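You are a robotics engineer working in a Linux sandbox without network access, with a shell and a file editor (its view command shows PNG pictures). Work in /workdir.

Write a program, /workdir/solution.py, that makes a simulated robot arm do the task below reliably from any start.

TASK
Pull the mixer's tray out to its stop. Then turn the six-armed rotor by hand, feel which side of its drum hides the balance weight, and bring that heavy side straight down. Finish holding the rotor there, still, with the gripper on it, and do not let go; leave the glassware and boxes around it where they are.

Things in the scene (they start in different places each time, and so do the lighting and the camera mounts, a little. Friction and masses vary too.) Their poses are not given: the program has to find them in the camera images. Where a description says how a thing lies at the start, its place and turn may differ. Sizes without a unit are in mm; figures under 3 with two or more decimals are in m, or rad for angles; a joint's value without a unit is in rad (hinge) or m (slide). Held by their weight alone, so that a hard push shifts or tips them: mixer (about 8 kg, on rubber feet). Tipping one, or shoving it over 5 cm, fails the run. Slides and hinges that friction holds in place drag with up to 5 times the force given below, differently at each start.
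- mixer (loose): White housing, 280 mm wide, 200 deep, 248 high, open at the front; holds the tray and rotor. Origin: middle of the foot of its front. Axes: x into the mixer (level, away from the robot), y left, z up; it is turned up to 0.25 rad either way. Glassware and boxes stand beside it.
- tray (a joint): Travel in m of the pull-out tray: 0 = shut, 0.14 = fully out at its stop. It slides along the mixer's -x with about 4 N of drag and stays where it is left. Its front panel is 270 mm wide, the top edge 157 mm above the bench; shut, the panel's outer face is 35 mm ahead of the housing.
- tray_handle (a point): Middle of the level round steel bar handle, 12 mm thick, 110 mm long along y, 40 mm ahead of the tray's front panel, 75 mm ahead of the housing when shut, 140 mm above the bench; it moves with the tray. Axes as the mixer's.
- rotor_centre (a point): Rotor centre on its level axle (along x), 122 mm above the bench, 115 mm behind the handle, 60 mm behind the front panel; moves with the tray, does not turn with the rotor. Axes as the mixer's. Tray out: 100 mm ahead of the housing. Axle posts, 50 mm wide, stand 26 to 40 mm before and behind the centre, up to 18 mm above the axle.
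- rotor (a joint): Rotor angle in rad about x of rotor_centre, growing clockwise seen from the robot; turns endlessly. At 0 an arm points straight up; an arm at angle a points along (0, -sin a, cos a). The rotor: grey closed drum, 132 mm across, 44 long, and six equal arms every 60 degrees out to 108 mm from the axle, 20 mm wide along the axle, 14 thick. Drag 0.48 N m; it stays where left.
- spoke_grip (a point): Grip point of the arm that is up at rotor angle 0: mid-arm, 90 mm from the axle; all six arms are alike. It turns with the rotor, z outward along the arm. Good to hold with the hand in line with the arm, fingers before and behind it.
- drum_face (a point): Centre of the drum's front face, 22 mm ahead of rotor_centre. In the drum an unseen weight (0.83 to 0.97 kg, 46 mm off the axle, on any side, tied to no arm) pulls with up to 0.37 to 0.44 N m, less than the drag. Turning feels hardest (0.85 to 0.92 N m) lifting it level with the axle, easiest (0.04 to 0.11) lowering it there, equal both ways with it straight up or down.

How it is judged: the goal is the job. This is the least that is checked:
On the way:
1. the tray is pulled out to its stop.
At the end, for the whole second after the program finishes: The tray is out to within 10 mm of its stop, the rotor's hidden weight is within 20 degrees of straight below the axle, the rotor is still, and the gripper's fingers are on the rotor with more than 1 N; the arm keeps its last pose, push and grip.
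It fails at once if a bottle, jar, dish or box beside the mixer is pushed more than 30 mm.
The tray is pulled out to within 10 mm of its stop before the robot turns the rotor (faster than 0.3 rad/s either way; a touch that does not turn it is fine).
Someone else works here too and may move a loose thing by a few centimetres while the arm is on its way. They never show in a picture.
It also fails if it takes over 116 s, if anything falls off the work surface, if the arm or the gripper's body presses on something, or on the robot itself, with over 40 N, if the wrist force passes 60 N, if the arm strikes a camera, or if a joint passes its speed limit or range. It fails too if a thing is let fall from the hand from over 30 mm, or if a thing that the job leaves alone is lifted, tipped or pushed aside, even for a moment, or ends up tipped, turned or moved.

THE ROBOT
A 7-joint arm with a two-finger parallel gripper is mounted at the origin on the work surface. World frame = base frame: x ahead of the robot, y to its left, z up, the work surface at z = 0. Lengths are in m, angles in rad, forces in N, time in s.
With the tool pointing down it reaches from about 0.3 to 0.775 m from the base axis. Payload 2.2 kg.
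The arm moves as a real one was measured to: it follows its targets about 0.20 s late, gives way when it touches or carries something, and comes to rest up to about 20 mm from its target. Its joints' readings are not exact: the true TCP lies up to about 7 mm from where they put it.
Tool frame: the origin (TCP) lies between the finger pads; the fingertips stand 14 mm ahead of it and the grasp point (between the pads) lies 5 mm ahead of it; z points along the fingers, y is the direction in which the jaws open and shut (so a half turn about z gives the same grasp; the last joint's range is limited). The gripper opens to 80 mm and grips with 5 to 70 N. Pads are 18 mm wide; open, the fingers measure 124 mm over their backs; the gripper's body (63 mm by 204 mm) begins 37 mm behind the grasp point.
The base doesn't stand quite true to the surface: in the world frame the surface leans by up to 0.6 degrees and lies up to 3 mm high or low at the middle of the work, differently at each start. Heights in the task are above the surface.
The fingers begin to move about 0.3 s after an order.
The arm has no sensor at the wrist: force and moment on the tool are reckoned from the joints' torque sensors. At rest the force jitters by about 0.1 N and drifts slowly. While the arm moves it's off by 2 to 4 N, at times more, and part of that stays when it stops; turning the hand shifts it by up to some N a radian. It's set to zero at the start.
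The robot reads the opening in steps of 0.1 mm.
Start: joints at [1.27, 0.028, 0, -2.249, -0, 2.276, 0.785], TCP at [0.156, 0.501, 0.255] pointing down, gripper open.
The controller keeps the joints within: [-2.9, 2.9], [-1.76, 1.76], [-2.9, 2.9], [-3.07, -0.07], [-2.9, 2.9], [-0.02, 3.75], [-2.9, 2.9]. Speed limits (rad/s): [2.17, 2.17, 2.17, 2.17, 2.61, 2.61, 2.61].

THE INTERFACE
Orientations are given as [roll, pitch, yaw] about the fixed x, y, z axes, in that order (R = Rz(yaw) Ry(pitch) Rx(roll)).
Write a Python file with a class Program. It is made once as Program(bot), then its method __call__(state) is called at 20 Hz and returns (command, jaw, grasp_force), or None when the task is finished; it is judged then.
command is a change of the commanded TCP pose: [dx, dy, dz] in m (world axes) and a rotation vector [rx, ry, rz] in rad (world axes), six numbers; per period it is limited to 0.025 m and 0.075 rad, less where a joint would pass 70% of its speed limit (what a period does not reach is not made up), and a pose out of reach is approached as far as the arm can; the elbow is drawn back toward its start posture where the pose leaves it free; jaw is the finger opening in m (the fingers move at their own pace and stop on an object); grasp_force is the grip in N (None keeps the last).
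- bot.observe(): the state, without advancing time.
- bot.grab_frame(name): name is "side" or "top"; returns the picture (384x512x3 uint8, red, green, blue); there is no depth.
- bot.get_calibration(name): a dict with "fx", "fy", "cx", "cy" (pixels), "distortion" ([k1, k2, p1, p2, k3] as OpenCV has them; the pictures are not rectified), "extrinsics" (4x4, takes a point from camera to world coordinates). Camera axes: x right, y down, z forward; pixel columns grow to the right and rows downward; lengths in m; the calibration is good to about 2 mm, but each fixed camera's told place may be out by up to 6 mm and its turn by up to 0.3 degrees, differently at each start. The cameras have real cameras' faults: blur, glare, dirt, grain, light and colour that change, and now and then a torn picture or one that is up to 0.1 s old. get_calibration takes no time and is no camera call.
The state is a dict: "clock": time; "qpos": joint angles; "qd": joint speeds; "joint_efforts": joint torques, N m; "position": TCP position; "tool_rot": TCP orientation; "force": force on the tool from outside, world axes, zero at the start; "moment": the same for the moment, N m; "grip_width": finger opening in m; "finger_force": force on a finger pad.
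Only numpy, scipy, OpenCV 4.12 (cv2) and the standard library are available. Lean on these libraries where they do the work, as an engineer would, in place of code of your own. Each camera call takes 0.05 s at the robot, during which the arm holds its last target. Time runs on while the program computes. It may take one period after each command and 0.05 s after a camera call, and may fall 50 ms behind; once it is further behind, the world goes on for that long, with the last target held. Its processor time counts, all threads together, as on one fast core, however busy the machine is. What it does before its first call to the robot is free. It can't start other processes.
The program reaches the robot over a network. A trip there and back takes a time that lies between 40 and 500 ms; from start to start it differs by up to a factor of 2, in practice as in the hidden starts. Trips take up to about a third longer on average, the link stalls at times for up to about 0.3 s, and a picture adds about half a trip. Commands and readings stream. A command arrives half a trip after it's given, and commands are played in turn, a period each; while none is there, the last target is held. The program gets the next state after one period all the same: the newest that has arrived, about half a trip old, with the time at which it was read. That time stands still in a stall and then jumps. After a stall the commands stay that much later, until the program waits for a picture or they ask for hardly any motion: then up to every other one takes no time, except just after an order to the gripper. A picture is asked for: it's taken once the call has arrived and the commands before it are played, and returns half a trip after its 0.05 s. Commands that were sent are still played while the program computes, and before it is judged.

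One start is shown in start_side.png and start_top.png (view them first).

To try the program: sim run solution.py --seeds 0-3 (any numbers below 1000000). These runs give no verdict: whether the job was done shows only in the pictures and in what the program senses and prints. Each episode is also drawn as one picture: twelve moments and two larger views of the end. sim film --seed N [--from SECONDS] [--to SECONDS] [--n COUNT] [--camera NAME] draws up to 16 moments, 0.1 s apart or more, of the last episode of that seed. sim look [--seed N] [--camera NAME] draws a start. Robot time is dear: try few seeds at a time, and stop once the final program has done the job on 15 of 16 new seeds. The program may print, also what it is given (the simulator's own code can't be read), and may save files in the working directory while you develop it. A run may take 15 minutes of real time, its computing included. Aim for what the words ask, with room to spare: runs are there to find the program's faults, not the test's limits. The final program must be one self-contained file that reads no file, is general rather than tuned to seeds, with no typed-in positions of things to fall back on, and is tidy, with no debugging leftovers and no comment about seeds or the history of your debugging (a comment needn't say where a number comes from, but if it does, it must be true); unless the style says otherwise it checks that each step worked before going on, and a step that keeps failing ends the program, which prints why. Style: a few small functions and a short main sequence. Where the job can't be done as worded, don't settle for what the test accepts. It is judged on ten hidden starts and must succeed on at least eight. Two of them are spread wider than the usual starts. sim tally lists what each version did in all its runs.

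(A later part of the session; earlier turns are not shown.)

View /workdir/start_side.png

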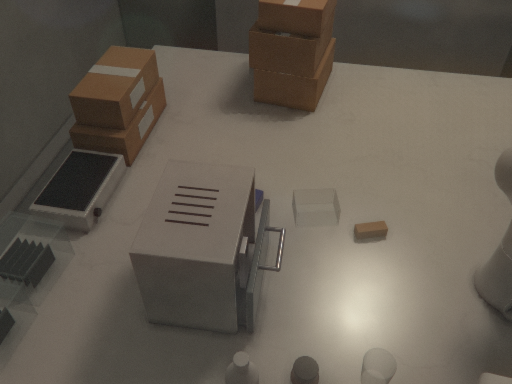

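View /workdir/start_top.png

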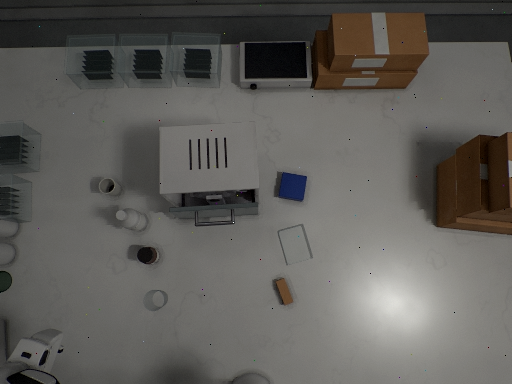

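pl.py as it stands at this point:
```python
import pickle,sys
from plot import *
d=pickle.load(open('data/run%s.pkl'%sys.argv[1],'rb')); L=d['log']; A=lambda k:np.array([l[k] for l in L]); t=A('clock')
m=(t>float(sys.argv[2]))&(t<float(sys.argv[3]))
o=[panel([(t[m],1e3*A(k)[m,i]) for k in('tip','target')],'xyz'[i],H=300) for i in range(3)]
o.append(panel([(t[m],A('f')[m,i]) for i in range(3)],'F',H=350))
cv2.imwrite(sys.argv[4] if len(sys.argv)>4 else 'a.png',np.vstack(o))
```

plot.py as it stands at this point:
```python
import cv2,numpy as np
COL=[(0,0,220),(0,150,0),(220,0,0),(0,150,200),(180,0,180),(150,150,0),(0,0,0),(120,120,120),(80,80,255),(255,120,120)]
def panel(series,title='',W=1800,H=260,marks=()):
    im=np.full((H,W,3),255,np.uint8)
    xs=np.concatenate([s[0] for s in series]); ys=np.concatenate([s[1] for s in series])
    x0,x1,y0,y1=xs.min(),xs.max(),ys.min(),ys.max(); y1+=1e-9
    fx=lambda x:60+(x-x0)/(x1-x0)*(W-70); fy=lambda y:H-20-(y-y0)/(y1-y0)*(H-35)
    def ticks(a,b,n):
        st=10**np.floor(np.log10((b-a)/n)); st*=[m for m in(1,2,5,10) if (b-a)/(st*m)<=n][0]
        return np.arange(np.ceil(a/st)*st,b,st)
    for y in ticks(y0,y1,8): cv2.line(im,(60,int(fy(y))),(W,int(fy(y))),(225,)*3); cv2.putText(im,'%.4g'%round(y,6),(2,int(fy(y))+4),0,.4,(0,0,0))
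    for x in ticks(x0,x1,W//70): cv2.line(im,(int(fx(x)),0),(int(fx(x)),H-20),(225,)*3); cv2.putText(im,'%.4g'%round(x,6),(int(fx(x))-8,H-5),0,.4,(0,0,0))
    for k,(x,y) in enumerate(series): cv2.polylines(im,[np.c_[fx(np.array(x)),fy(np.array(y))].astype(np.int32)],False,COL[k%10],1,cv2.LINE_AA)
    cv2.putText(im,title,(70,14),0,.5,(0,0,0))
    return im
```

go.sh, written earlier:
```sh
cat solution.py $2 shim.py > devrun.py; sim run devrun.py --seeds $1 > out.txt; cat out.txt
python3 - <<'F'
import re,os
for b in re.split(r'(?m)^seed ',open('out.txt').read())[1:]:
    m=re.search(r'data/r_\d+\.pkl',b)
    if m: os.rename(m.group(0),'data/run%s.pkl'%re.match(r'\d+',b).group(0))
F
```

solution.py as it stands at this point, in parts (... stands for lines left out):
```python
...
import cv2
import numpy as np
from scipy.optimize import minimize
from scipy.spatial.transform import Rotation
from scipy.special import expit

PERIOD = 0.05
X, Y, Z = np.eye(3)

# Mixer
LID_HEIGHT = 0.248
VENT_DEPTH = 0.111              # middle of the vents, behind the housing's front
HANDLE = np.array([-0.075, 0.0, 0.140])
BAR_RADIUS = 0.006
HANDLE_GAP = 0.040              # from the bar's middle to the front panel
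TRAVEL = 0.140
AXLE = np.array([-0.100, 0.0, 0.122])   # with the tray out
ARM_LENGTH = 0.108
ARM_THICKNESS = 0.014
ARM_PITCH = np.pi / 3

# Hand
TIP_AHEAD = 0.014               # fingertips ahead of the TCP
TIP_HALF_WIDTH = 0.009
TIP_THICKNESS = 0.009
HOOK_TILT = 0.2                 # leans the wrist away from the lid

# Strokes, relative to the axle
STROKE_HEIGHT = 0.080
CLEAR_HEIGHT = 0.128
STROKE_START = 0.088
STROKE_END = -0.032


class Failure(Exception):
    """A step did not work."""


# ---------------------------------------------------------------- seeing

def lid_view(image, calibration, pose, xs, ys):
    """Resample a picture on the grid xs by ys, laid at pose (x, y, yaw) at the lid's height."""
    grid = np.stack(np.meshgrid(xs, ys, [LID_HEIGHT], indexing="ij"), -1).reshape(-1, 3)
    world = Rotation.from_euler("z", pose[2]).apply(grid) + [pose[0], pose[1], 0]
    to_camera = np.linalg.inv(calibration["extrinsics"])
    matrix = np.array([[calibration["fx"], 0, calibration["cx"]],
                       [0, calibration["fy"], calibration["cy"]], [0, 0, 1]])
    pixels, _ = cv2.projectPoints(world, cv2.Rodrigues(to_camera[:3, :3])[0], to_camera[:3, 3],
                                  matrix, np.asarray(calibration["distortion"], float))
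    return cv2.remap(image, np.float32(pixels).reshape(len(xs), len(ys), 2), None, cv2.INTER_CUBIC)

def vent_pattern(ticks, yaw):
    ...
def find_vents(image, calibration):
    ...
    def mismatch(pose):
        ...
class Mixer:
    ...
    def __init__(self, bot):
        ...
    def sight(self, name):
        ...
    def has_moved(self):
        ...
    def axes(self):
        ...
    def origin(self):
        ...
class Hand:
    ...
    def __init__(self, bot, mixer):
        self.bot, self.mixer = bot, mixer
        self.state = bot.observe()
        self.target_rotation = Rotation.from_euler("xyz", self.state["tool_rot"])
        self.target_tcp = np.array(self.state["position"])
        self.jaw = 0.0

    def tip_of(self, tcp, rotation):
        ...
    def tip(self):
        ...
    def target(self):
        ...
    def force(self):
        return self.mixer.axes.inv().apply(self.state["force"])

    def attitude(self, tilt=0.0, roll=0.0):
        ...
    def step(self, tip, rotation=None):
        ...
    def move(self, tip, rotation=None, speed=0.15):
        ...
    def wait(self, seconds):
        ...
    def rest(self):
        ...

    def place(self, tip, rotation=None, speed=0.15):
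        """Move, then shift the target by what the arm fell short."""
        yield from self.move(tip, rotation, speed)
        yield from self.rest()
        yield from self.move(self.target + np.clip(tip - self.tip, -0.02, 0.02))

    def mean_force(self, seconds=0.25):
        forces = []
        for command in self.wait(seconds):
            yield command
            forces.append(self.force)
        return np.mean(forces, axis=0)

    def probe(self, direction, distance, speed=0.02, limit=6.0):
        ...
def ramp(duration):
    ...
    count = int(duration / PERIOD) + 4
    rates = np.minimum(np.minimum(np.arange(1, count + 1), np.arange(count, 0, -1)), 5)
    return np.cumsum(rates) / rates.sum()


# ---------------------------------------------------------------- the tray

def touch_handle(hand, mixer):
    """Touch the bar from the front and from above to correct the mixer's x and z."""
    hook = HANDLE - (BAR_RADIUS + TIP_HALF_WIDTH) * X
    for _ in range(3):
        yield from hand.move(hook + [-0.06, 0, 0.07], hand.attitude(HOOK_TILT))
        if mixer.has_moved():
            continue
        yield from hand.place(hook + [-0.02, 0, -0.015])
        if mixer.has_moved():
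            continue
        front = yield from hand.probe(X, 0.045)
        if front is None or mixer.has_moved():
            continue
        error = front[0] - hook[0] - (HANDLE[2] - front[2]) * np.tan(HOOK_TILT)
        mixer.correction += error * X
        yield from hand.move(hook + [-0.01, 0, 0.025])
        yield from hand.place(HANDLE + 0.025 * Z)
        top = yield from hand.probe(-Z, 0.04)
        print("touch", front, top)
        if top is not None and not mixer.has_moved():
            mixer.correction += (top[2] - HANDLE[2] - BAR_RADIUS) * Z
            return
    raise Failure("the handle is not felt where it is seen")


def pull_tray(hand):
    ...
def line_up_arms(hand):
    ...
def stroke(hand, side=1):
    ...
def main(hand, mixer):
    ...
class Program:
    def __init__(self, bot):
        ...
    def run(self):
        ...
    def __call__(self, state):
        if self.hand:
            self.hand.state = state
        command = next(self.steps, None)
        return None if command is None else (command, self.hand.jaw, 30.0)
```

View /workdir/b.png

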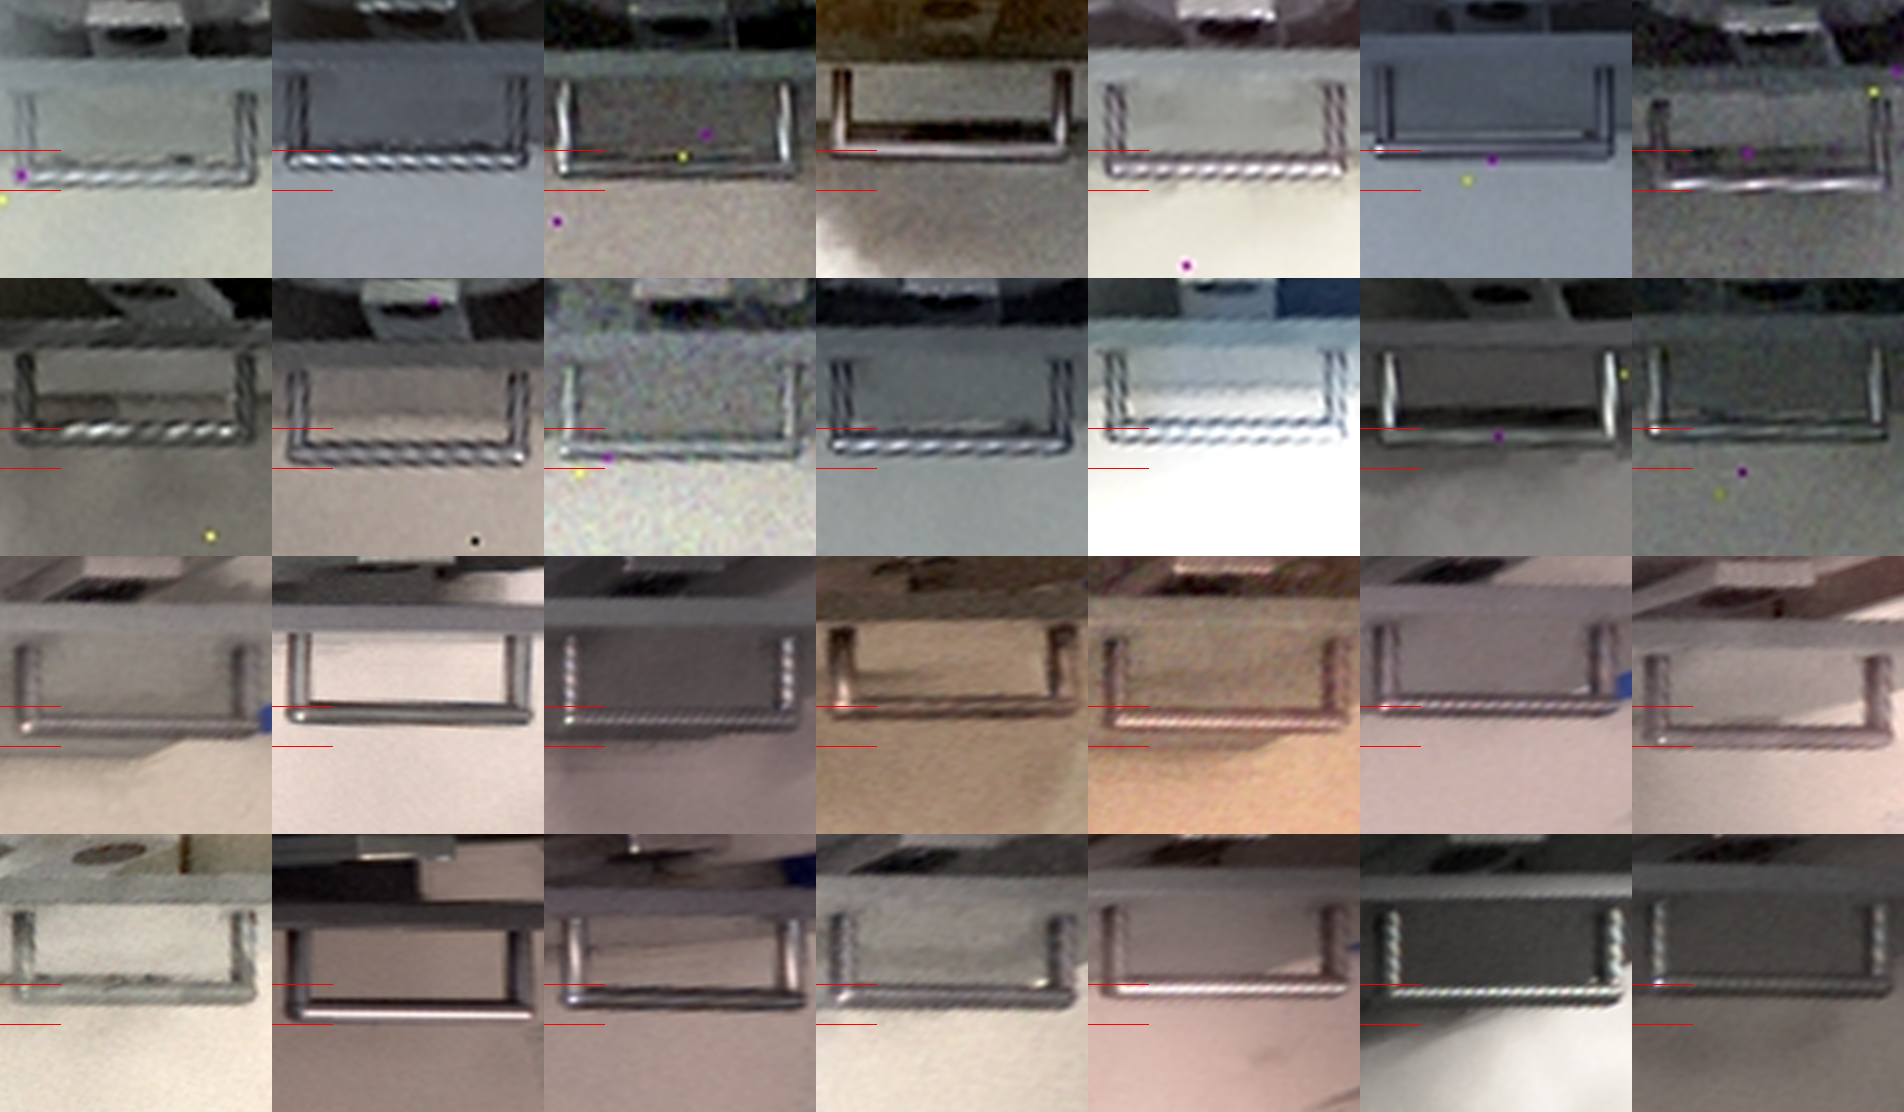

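```bash
cd /workdir; python3 - <<'E'
s=open('solution.py').read()
a=s.index('# Mixer\n'); b=s.index('class Failure')
s=s[:a]+'''# Mixer
LID_HEIGHT = 0.248
VENT_DEPTH = 0.111              # middle of the vents, behind the housing's front
HANDLE = np.array([-0.075, 0.0, 0.140])  # with the tray shut
BAR_RADIUS = 0.006
HANDLE_GAP = 0.040              # from the bar's middle to the front panel
TRAVEL = 0.140
AXLE = np.array([-0.100, 0.0, 0.122])    # with the tray out
DRUM_RADIUS = 0.066
ARM_LENGTH = 0.108
ARM_THICKNESS = 0.014
ARM_PITCH = np.pi / 3

# Hand
TIP_AHEAD = 0.014               # fingertips ahead of the TCP
FINGER_WIDTH = 0.020
TIP_THICKNESS = 0.009           # of one finger, at its tip
FINGER_TAPER = 0.25             # how fast it thickens from there
GIVE = 0.002                    # how far the robot yields, m per N
GRIP_FORCE = 30.0

# Hooking the handle
HOOK_TILT = 0.2                 # leans the wrist away from the lid
HOOK_HEIGHT = 0.122
HOOK_OFFSET = BAR_RADIUS + FINGER_WIDTH / 2

# Strokes: lengths from the axle, angles from upright, both counted in the direction of the push
STROKE_START = -0.092
STROKE_END = np.radians(32)
FELT_ANGLES = np.radians(np.linspace(-10, 25, 71))
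CLEAR_HEIGHT = 0.128
GRIP_RADIUS = 0.081


'''+s[b:]
a=s.index('    def mean_force'); b=s.index('def ramp')
s=s[:a]+'''    def tare(self, motion):
        """Make a motion in free air, and take the mean force reading on the way as zero."""
        readings = []
        for command in motion:
            yield command
            readings.append(self.state["force"])
        self.force_zero = np.mean(readings[-25:], axis=0)

    def probe(self, direction, distance, speed=0.035):
        """Advance until something resists. Returns where the tips met it, or None."""
        start, loads = self.target, []
        for share in np.append(ramp(distance / speed), np.ones(12)):
            yield self.step(start + share * distance * direction)
            loads.append(-self.force @ direction)
            if len(loads) > 3 and min(loads[-3:]) > 5:
                yield from self.rest()
                if -self.force @ direction > 4:
                    return self.tip
        return None


'''+s[b:]
s=s.replace('apply(self.state["force"])','apply(self.state["force"] - self.force_zero)').replace('        self.jaw = 0.0\n','        self.force_zero = np.zeros(3)\n        self.jaw = 0.0\n').replace('self.hand.jaw, 30.0','self.hand.jaw, GRIP_FORCE')
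a=s.index('def touch_handle'); b=s.index('class Program')
s=s[:a]+'''def find_handle(hand, mixer):
    """Touch the bar from the front, as the tray may stand ajar. Returns the bar's x."""
    ready = np.array([HANDLE[0] - HOOK_OFFSET - 0.045, 0, HOOK_HEIGHT])
    for _ in range(4):
        yield from hand.move(ready + [-0.02, 0, 0.08], hand.attitude(HOOK_TILT))
        if mixer.has_moved():
            continue
        yield from hand.tare(hand.move(ready))
        contact = yield from hand.probe(X, 0.09)
        print("touch", contact, hand.force)
        yield from hand.move(hand.tip - 0.015 * X)
        if not mixer.has_moved() and contact is not None:
            return contact[0] + HOOK_OFFSET - (HANDLE[2] - contact[2]) * np.tan(HOOK_TILT)
    raise Failure("the handle is not felt where it is seen")


def hook_handle(hand, bar):
    """Lower the shut fingers between the bar and the front panel."""
    gap = bar + (HANDLE_GAP + BAR_RADIUS) / 2
    above = HANDLE[2] + 0.028
    yield from hand.move(np.array([hand.target[0], 0, above]))
    yield from hand.place(np.array([gap - 0.003, 0, above]))
    yield from hand.move(hand.target + [0.003, 0, HOOK_HEIGHT - above], speed=0.06)
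    yield from hand.rest()
    print("hooked", hand.tip - [gap, 0, 0], hand.force)
    if hand.tip[2] > HOOK_HEIGHT + 0.008:
        raise Failure("the fingers do not get in behind the handle")


def pull_to_stop(hand, mixer):
    """Pull until the tray stalls near where its stop should be, which also corrects the mixer's x."""
    stop = HANDLE[0] - TRAVEL + HOOK_OFFSET
    yield from hand.move(np.array([stop, 0, HOOK_HEIGHT + 0.002]), hand.attitude(), speed=0.08)
    yield from hand.rest()
    for _ in range(6):
        before = hand.tip[0]
        yield from hand.move(hand.target - np.clip(before - stop, 0.008, 0.03) * X, speed=0.06)
        yield from hand.rest()
        print("pull", hand.tip - stop * X, hand.force)
        if before - hand.tip[0] < 0.002 or hand.force[0] > 30:
            break
    error = hand.tip[0] - stop
    stalled = abs(error) < 0.015 and hand.force[0] > 4
    yield from hand.move(hand.tip + 0.008 * X)
    yield from hand.move(np.array([hand.target[0], 0, AXLE[2] + CLEAR_HEIGHT]), speed=0.2)
    if not stalled:
        raise Failure("the tray does not come out to its stop")
    mixer.correction += error * X


# ---------------------------------------------------------------- the rotor

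def stroke_point(ahead, way):
    """A point of the stroke's flat arc. It drifts outward, so as never to rub the tray in."""
    return AXLE + [-0.05 * ahead, -way * ahead, 0.083 - 1.5 * ahead ** 2]


def pushed_arm(tip, way):
    """Angle of the arm that lies against the shut fingers, and the point of contact from the axle."""
    edge, height = -way * tip[1] + TIP_THICKNESS, tip[2] - AXLE[2]
    by_tip = np.arctan2(edge, height) + np.arcsin(ARM_THICKNESS / 2 / np.hypot(edge, height))
    taper = np.arctan(FINGER_TAPER)
    back = edge * np.cos(taper) - height * np.sin(taper)
    corner = taper + np.arcsin(np.clip(back / ARM_LENGTH, -1, 1))
    by_corner = corner + ARM_THICKNESS / 2 / ARM_LENGTH
    if by_corner < taper:
        return by_corner, ARM_LENGTH * np.array([0, -way * np.sin(corner), np.cos(corner)])
    return by_tip, np.array([0, -way * edge, height])


def push(hand, way, start, end):
    """Push the next arm from behind to the angle end; way is 1 for clockwise, -1 for the other way.

    Returns the angle reached and the mean torque on the way.
    """
    path = np.linspace(STROKE_START, 0.06, 40)
    goal = np.interp(end, [pushed_arm(stroke_point(ahead, way), way)[0] for ahead in path], path)
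    ahead, angles, torques, loads = start, [], [], [0.0]

    def feel():
        angle, lever = pushed_arm(hand.tip, way)
        angles.append(angle)
        torques.append(-way * np.cross(lever, hand.force)[0])
        loads.append(way * hand.force[1])

    while ahead < goal + GIVE * np.clip(np.mean(loads[-6:]), 0, 38):
        ahead += 0.07 * PERIOD
        yield hand.step(stroke_point(ahead, way))
        feel()
    for command in hand.wait(0.4):
        yield command
        feel()
    for _ in range(8):
        yield from hand.rest()
        feel()
        short = end - angles[-1]
        if short < np.radians(4) or loads[-1] > 42:
            break
        ahead += min(short, 0.25) * ARM_LENGTH
        yield from hand.move(stroke_point(ahead, way), speed=0.07)
    tip = hand.tip
    torque = np.interp(FELT_ANGLES, np.maximum.accumulate(angles), torques).mean()
    print("push", way, np.degrees([end, angles[-1]]), tip - AXLE, hand.force, _, round(torque, 3))
    yield from hand.move(tip + 0.008 * way * Y, speed=0.25)
    yield from hand.move(np.append(hand.target[:2], AXLE[2] + CLEAR_HEIGHT), speed=0.2)
    if abs(short) > np.radians(15) or tip[2] - AXLE[2] > 0.1:
        raise Failure("the rotor does not follow the fingers")
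    return angles[-1], torque


def stroke(hand, way=1, start=STROKE_START, end=STROKE_END):
    """Come down behind an arm and push it."""
    entry = stroke_point(start, way)
    yield from hand.move(np.append(entry[:2], AXLE[2] + CLEAR_HEIGHT), speed=0.25)
    yield from hand.tare(hand.move(entry))
    return (yield from push(hand, way, start, end))


def line_up_arms(hand, mixer):
    """Leave a gap between two arms on top, and correct the mixer's height by touching the drum."""
    for _ in range(3):
        yield from hand.tare(hand.move(AXLE + CLEAR_HEIGHT * Z))
        contact = yield from hand.probe(-Z, CLEAR_HEIGHT - DRUM_RADIUS + 0.03)
        if contact is None:
            raise Failure("the rotor is not felt where it should be")
        error = contact[2] - AXLE[2] - DRUM_RADIUS
        print("dip", contact - AXLE, hand.force)
        if error < 0.013:
            mixer.correction += error * Z
            yield from hand.move(stroke_point(0, 1))
            yield from push(hand, 1, 0, STROKE_END)
            return
        yield from hand.move(AXLE + CLEAR_HEIGHT * Z)
        yield from stroke(hand, start=-0.05)
    raise Failure("the fingers find no way down between the rotor's arms")


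def feel_weight(hand):
    """Turn the rotor once round. Returns the angle of the arm last pushed, and the weight's angle from it."""
    torques = []
    for _ in range(6):
        angle, torque = yield from stroke(hand)
        torques.append(torque)
    last_arm = FELT_ANGLES.mean() + ARM_PITCH * np.arange(-5, 1)
    # torque = drag - pull * sin(last_arm + offset)
    terms = np.column_stack([np.ones(6), -np.sin(last_arm), -np.cos(last_arm)])
    fit, *_ = np.linalg.lstsq(terms, torques)
    pull, misfit = np.hypot(fit[1], fit[2]), np.std(terms @ fit - torques)
    print(f"Drag {fit[0]:.2f} N m, weight's pull {pull:.2f} N m, misfit {misfit:.3f} N m.", np.degrees(np.arctan2(fit[2], fit[1])))
    if not 0.2 < pull < 0.7 or misfit > 0.25 * pull:
        raise Failure("the weight is not felt clearly")
    return angle, np.arctan2(fit[2], fit[1])


def wrap(angle):
    return (angle + np.pi) % (2 * np.pi) - np.pi


def lower_weight(hand, angle, offset):
    """Push arms on, the shorter way round, until the weight is at the bottom. Returns the last arm's angle."""
    for _ in range(5):
        remaining = wrap(np.pi - angle - offset)
        if abs(remaining) < np.radians(6):
            return angle
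        way = int(np.sign(remaining))
        if way * angle > 0 and way * angle + abs(remaining) > STROKE_END + np.radians(4):
            angle, offset = angle - way * ARM_PITCH, offset + way * ARM_PITCH
        reached, _ = yield from stroke(hand, way, end=min(way * angle + abs(remaining), STROKE_END))
        angle = way * reached
    raise Failure("the weight does not come to the bottom")


def hold_arm(hand, angle):
    """Grip the arm that stands at this angle, with the hand in line with it."""
    outward = Rotation.from_euler("x", angle).apply(Z)
    hand.jaw = 0.05
    yield from hand.place(AXLE + 0.145 * outward, hand.attitude(roll=angle))
    yield from hand.place(AXLE + GRIP_RADIUS * outward, speed=0.08)
    yield from hand.rest()
    print("open", hand.tip - AXLE - GRIP_RADIUS * outward, hand.force)
    hand.jaw = 0.0
    yield from hand.wait(1.5)
    yield from hand.rest()
    print("held", np.degrees([angle, np.arctan2(-hand.tip[1], hand.tip[2] - AXLE[2])]), hand.tip - AXLE, hand.force, hand.state["grip_width"], hand.state["finger_force"])
    if abs(hand.state["grip_width"] - ARM_THICKNESS) > 0.005 or hand.state["finger_force"] < 5:
        raise Failure("the fingers have not shut on an arm")


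def main(hand, mixer):
    yield from hand.move(hand.target + 0.06 * Z)
    yield from hand.move(HANDLE + [-0.09, 0, 0.15], hand.attitude(HOOK_TILT), speed=0.25)
    mixer.has_moved()
    bar = yield from find_handle(hand, mixer)
    yield from hook_handle(hand, bar)
    yield from pull_to_stop(hand, mixer)
    mixer.has_moved()
    yield from line_up_arms(hand, mixer)
    angle, offset = yield from feel_weight(hand)
    mixer.has_moved()
    angle = yield from lower_weight(hand, angle, offset)
    mixer.has_moved()
    yield from hold_arm(hand, angle)


'''+s[b:]
open('solution.py','w').write(s)
E
bash go.sh 0-1; python3 pl.py 0 22 70 a.png;python3 pl.py 1 22 70 b.png
```

View /workdir/a.png

View /workdir/b.png

```text
seed 0: ran (84.05 s, 1.91 s of it while the program computed)
  peaks (forces smoothed over 0.04 s; joint_speed as a share of its limit): {'wrist_N': 21.46, 'joint_speed': 0.23}
  printed:
    4.7 look side [-0.      0.      0.0017]
    6.0 look side [0.     0.     0.0019]
    9.7 touch [-0.0931  0.0014  0.1227] [-11.2131  -3.5425   3.3058]
    10.2 look side [ 0.     -0.      0.0021]
    14.0 hooked [-0.0032 -0.0002  0.1228] [-0.5709  0.5752 -0.7192]
    17.7 pull [0.0025 0.0017 0.1191] [ 16.0682  -0.1422 -12.3613]
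    18.5 pull [0.0026 0.0017 0.1191] [ 20.9806  -1.0925 -10.9682]
    19.8 look side [-0.0005  0.0001  0.    ]
    24.1 dip [-0.0038  0.0022  0.069 ] [-7.4546 -0.8772 15.8289]
    27.2 push 1 [32.     28.6408] [ 0.0011 -0.0237  0.0745] [ 3.0311 11.1356 -2.5259] 1 0.132
    32.2 push 1 [32.     30.2738] [ 0.0036 -0.0303  0.0812] [4.4285 6.9784 0.9472] 0 0.616
    38.0 push 1 [32.     31.0464] [ 0.0038 -0.031   0.08  ] [ 4.4354 11.2753  0.244 ] 1 0.783
    43.8 push 1 [32.     31.2743] [ 0.0039 -0.0313  0.0798] [ 3.8499 15.6706  1.2304] 1 1.176
    49.8 push 1 [32.     31.5538] [ 0.0039 -0.0317  0.0796] [ 6.1263 16.7968  1.0845] 1 1.444
    54.9 push 1 [32.     28.8866] [ 0.0041 -0.0277  0.081 ] [ 3.9268 12.6015  1.53  ] 0 1.209
    59.7 push 1 [32.    30.895] [ 0.0036 -0.0314  0.0812] [ 5.8017  8.5743 -1.6838] 0 0.82
    60.4 Drag 1.01 N m, weight's pull 0.41 N m, misfit 0.018 N m. 19.645750104799735
    60.4 look side [-0.0006  0.0002  0.0005]
    65.1 push 1 [32.     28.5482] [ 0.0042 -0.0271  0.0809] [3.8752 6.3894 0.2437] 0 0.557
    70.0 push 1 [32.     28.0314] [ 0.0037 -0.0271  0.0828] [3.4675 9.3199 1.1985] 0 0.823
    74.3 push 1 [-19.6458 -21.8211] [0.0044 0.0603 0.0785] [ 0.1281  9.8613 -0.8124] 1 0.999
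    75.0 look side [-0.0003  0.      0.0023]
    79.8 open [-0.002  -0.0006 -0.0007] [-0.0942 -1.5078  1.1616]
    81.8 held [-21.8211 -20.3602] [-0.0016  0.028   0.0753] [-2.7893  0.5844  0.0635] 0.014144 30.040998406836934
    data/r_1799222772583057.pkl
seed 1: ran (86.77 s, 1.65 s of it while the program computed)
  peaks (forces smoothed over 0.04 s; joint_speed as a share of its limit): {'wrist_N': 20.82, 'joint_speed': 0.23}
  printed:
    3.7 look side [-0.0001 -0.     -0.001 ]
    5.2 look side [-0.0001 -0.     -0.0006]
    9.6 touch [-0.0795  0.0015  0.1224] [-11.3543  -0.8649   3.9771]
    10.0 look side [-0.     -0.     -0.0008]
    14.0 hooked [-0.0032 -0.0002  0.1228] [ 0.7053  0.6672 -1.3487]
    18.1 pull [0.0047 0.0017 0.1195] [17.9696  0.4786 -8.5583]
    19.0 pull [0.0048 0.0018 0.1195] [21.3064 -1.4338 -8.5527]
    20.3 look side [-0.0004 -0.0001 -0.0015]
    23.6 dip [-0.0066  0.0034  0.1094] [-5.1586  1.4524 14.2652]
    27.4 push 1 [32.     29.5955] [ 0.0004 -0.0239  0.072 ] [ 0.7981  9.4098 -4.5075] 0 0.527
    31.6 dip [-0.0026  0.0007  0.0669] [-8.0436 -0.9789 17.7361]
    33.6 push 1 [32.     30.0455] [ 0.0017 -0.0267  0.0757] [-1.5983  4.9664  1.1411] 0 0.161
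    38.5 push 1 [32.     28.7106] [ 0.0043 -0.029   0.084 ] [5.7426 9.3809 0.8997] 0 0.807
    44.6 push 1 [32.     31.6658] [ 0.0038 -0.0344  0.0837] [ 5.0966 12.7561 -0.0386] 1 1.231
    50.7 push 1 [32.    32.322] [ 0.0044 -0.0342  0.0814] [ 3.8638 14.5989  3.1722] 1 1.421
    55.9 push 1 [32.     29.3881] [ 0.0046 -0.0296  0.0828] [ 5.0216 14.449   0.2881] 0 1.428
    61.0 push 1 [32.     31.7444] [ 0.004  -0.0342  0.0832] [ 3.8559  7.8878 -0.7205] 0 0.935
    65.9 push 1 [32.     29.8586] [ 0.0046 -0.0301  0.0822] [3.0857 8.2144 1.0196] 0 0.718
    66.6 Drag 1.09 N m, weight's pull 0.40 N m, misfit 0.041 N m. 68.80603835499188
    66.6 look side [-0.0004 -0.0001 -0.0013]
    72.4 push 1 [32.     31.5927] [ 0.0042 -0.0335  0.0825] [3.1438 9.7107 1.3718] 1 0.758
    77.2 push 1 [-8.806  -9.3423] [0.0056 0.0384 0.085 ] [-0.6595 10.1784  3.2585] 1 0.991
    77.9 look side [-0.0003 -0.0001 -0.0015]
    82.4 open [-0.0022 -0.0002 -0.001 ] [-1.364   1.5765  0.4655]
    84.4 held [-9.3423 -7.4674] [-0.0018  0.0104  0.0792] [-5.3366 -0.0118 -0.5312] 0.014552 29.855114370657247
    data/r_1799222779122384.pkl
seed 0 drawn, picture: /workdir/pics/film_19_0.png
seed 1 drawn, picture: /workdir/pics/film_19_1.png
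2 run
```

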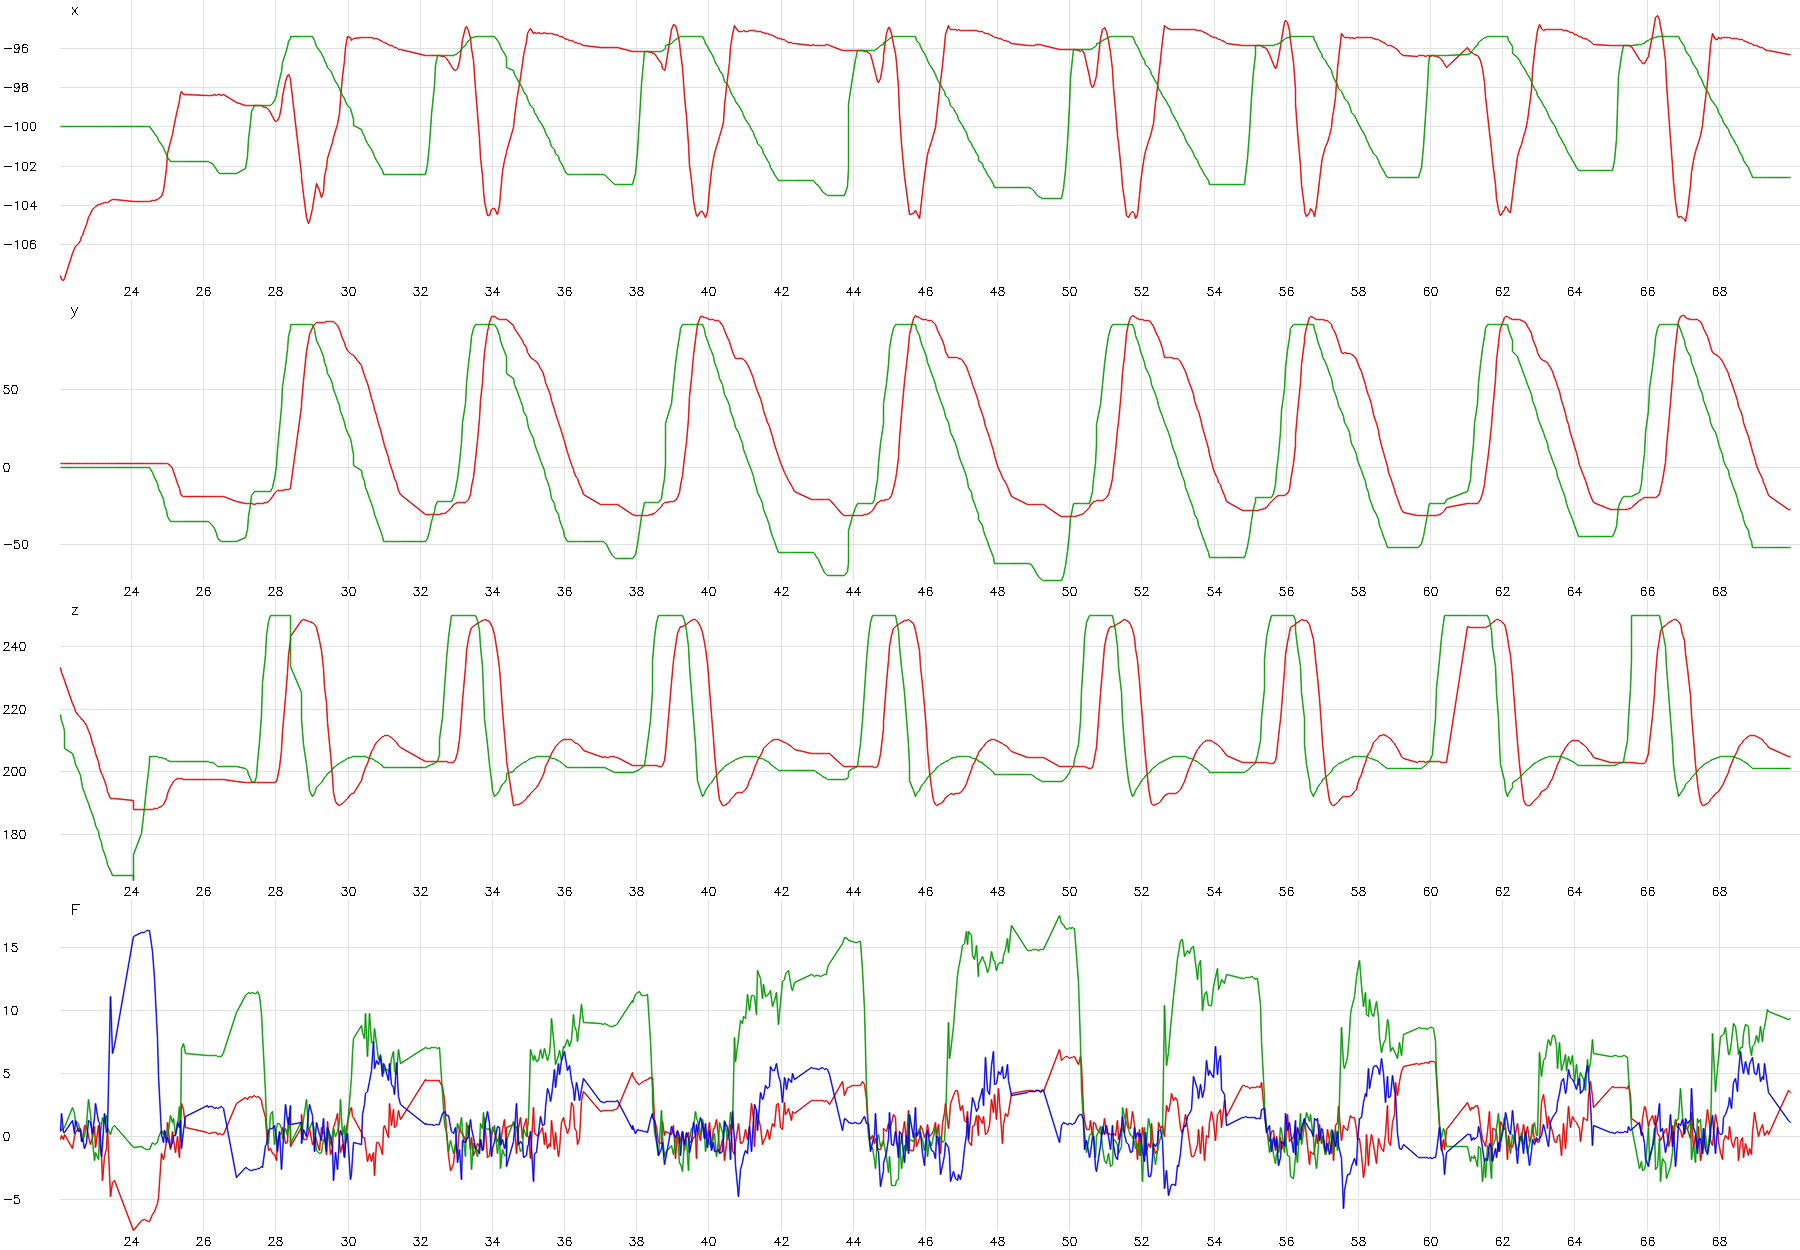

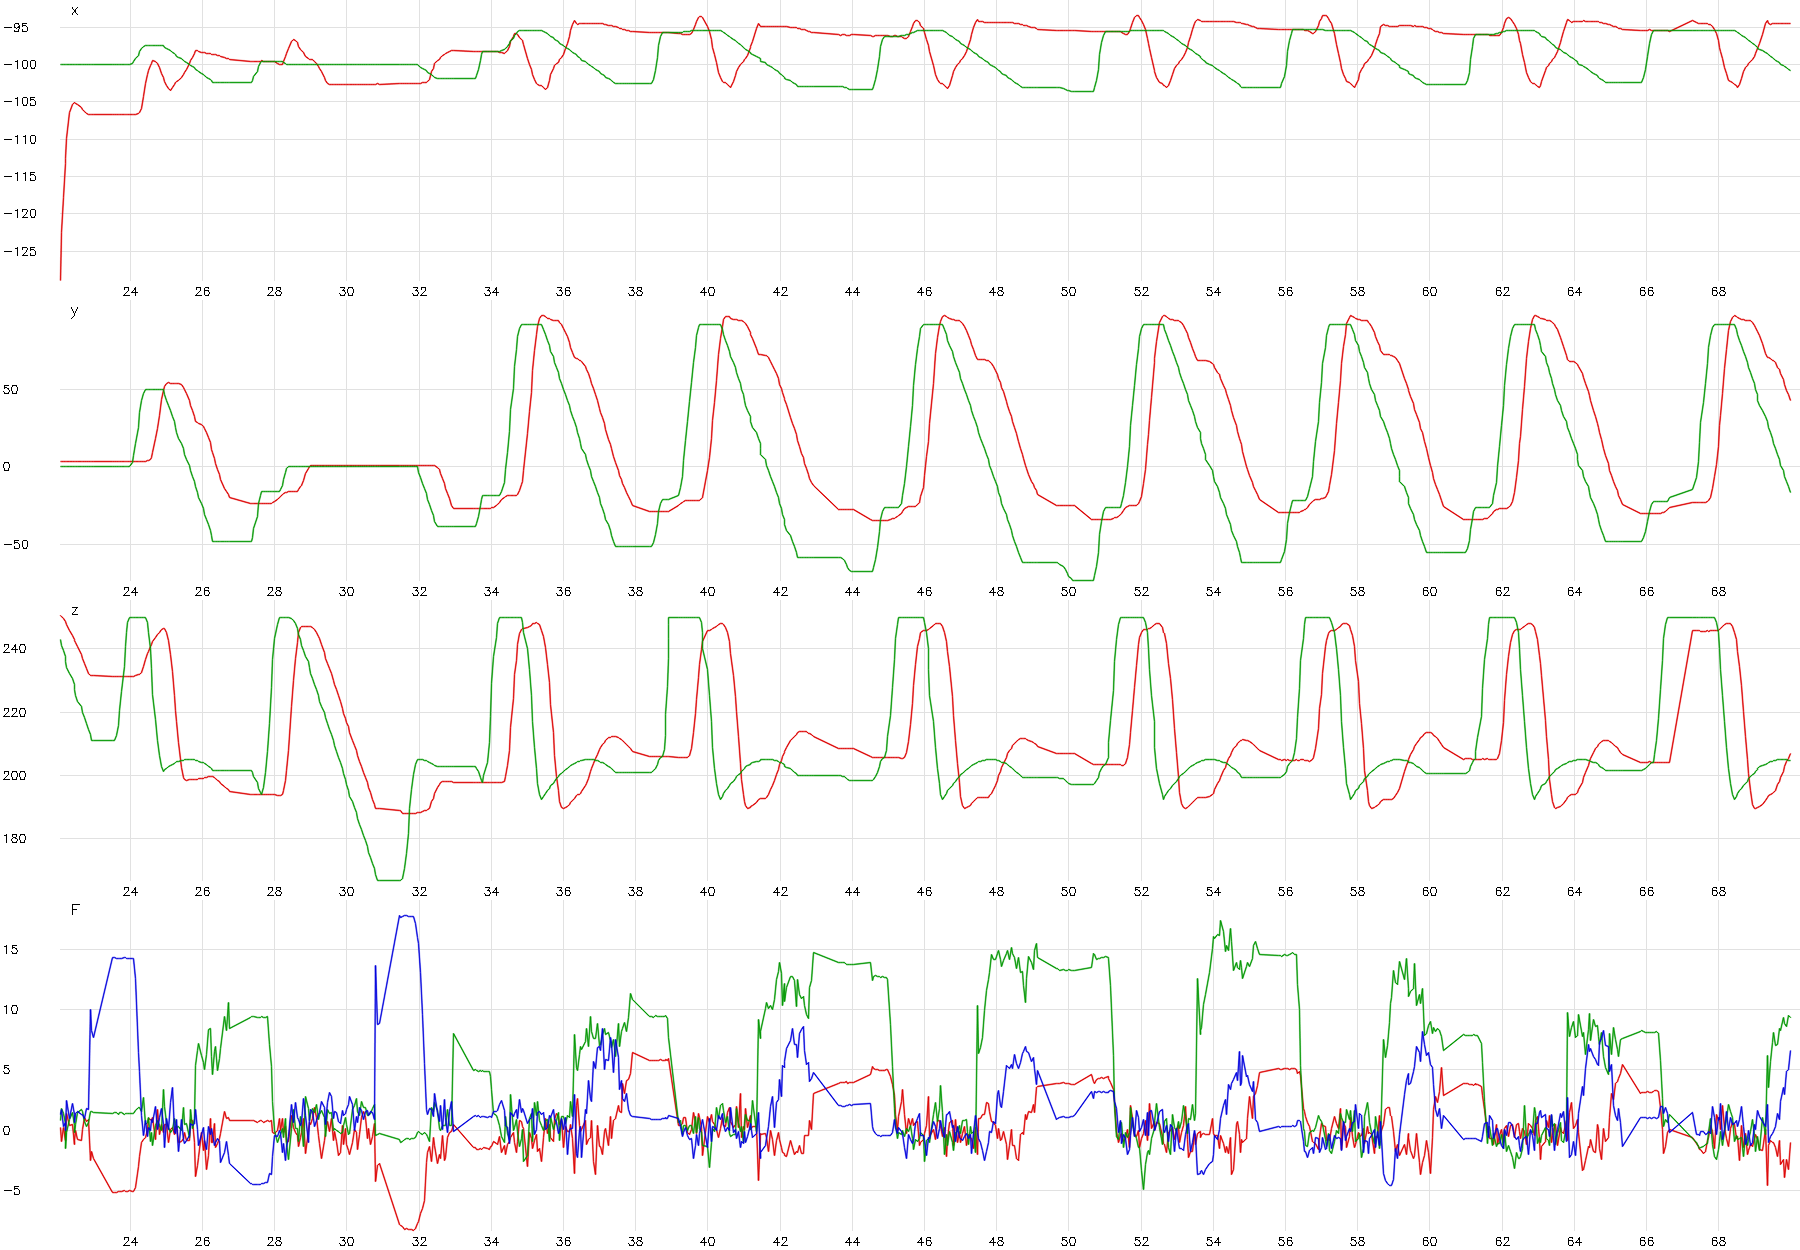

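```bash
cd /workdir; cat > tq.py <<'E'
import pickle,sys,numpy as np
from plot import *
from solution import *
from scipy.ndimage import label
out=[]
for sd in sys.argv[1:]:
    d=pickle.load(open('data/run%s.pkl'%sd,'rb')); L=d['log']; A=lambda k:np.array([l[k] for l in L]); t=A('clock'); tag=A('tag')
    F=Rotation.from_euler('z',-d['vents'][2]).apply(A('force')); tip=A('tip')
    lab,n=label([('feel_weight' in x and 'push' in x and 'push/move' not in x) for x in tag])
    free=np.array(['feel_weight' in x for x in tag])&(tip[:,2]>.235)
    res={}
    S=[]
    for mode in('own','global'):
      for win in((-10,25),(-20,27),(-20,10)):
        T=[];S=[]
        for k in range(1,n+1):
            i=np.where(lab==k)[0]
            if len(i)<30: continue
            f=A('f')[i] if mode=='own' else F[i]-F[free].mean(0)
            al=[pushed_arm(p,1) for p in tip[i]]; a=np.maximum.accumulate([x[0] for x in al]); tq=[-np.cross(x[1],ff)[0] for x,ff in zip(al,f)]
            g=np.radians(np.linspace(*win,100)); T.append(np.interp(g,a,tq).mean()); S.append((np.degrees(a),np.array(tq)))
        T=np.array(T[:6]); la=g.mean()+ARM_PITCH*np.arange(-5,1); M=np.c_[np.ones(6),-np.sin(la),-np.cos(la)]; c=np.linalg.lstsq(M,T)[0]
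        print(sd,mode,win,'D %.2f A %.3f ph %.1f mis %.3f'%(c[0],np.hypot(*c[1:]),np.degrees(np.arctan2(c[2],c[1])),np.std(M@c-T)))
    out.append(panel(S,sd,H=400,W=1200))
cv2.imwrite('a.png',np.vstack(out[:4]))
E
python3 tq.py 0 1
```

View /workdir/a.png

View /workdir/pics/film_19_1.png

```text
0 own (-10, 25) D 1.01 A 0.407 ph 19.7 mis 0.017
0 own (-20, 27) D 1.01 A 0.407 ph 20.3 mis 0.015
0 own (-20, 10) D 1.01 A 0.418 ph 20.9 mis 0.024
0 global (-10, 25) D 1.07 A 0.416 ph 21.1 mis 0.021
0 global (-20, 27) D 1.07 A 0.415 ph 21.8 mis 0.017
0 global (-20, 10) D 1.08 A 0.425 ph 22.6 mis 0.030
1 own (-10, 25) D 1.09 A 0.398 ph 68.8 mis 0.041
1 own (-20, 27) D 1.08 A 0.404 ph 69.3 mis 0.045
1 own (-20, 10) D 1.09 A 0.423 ph 69.3 mis 0.037
1 global (-10, 25) D 1.13 A 0.401 ph 64.3 mis 0.022
1 global (-20, 27) D 1.12 A 0.406 ph 65.1 mis 0.024
1 global (-20, 10) D 1.13 A 0.424 ph 65.2 mis 0.020
```

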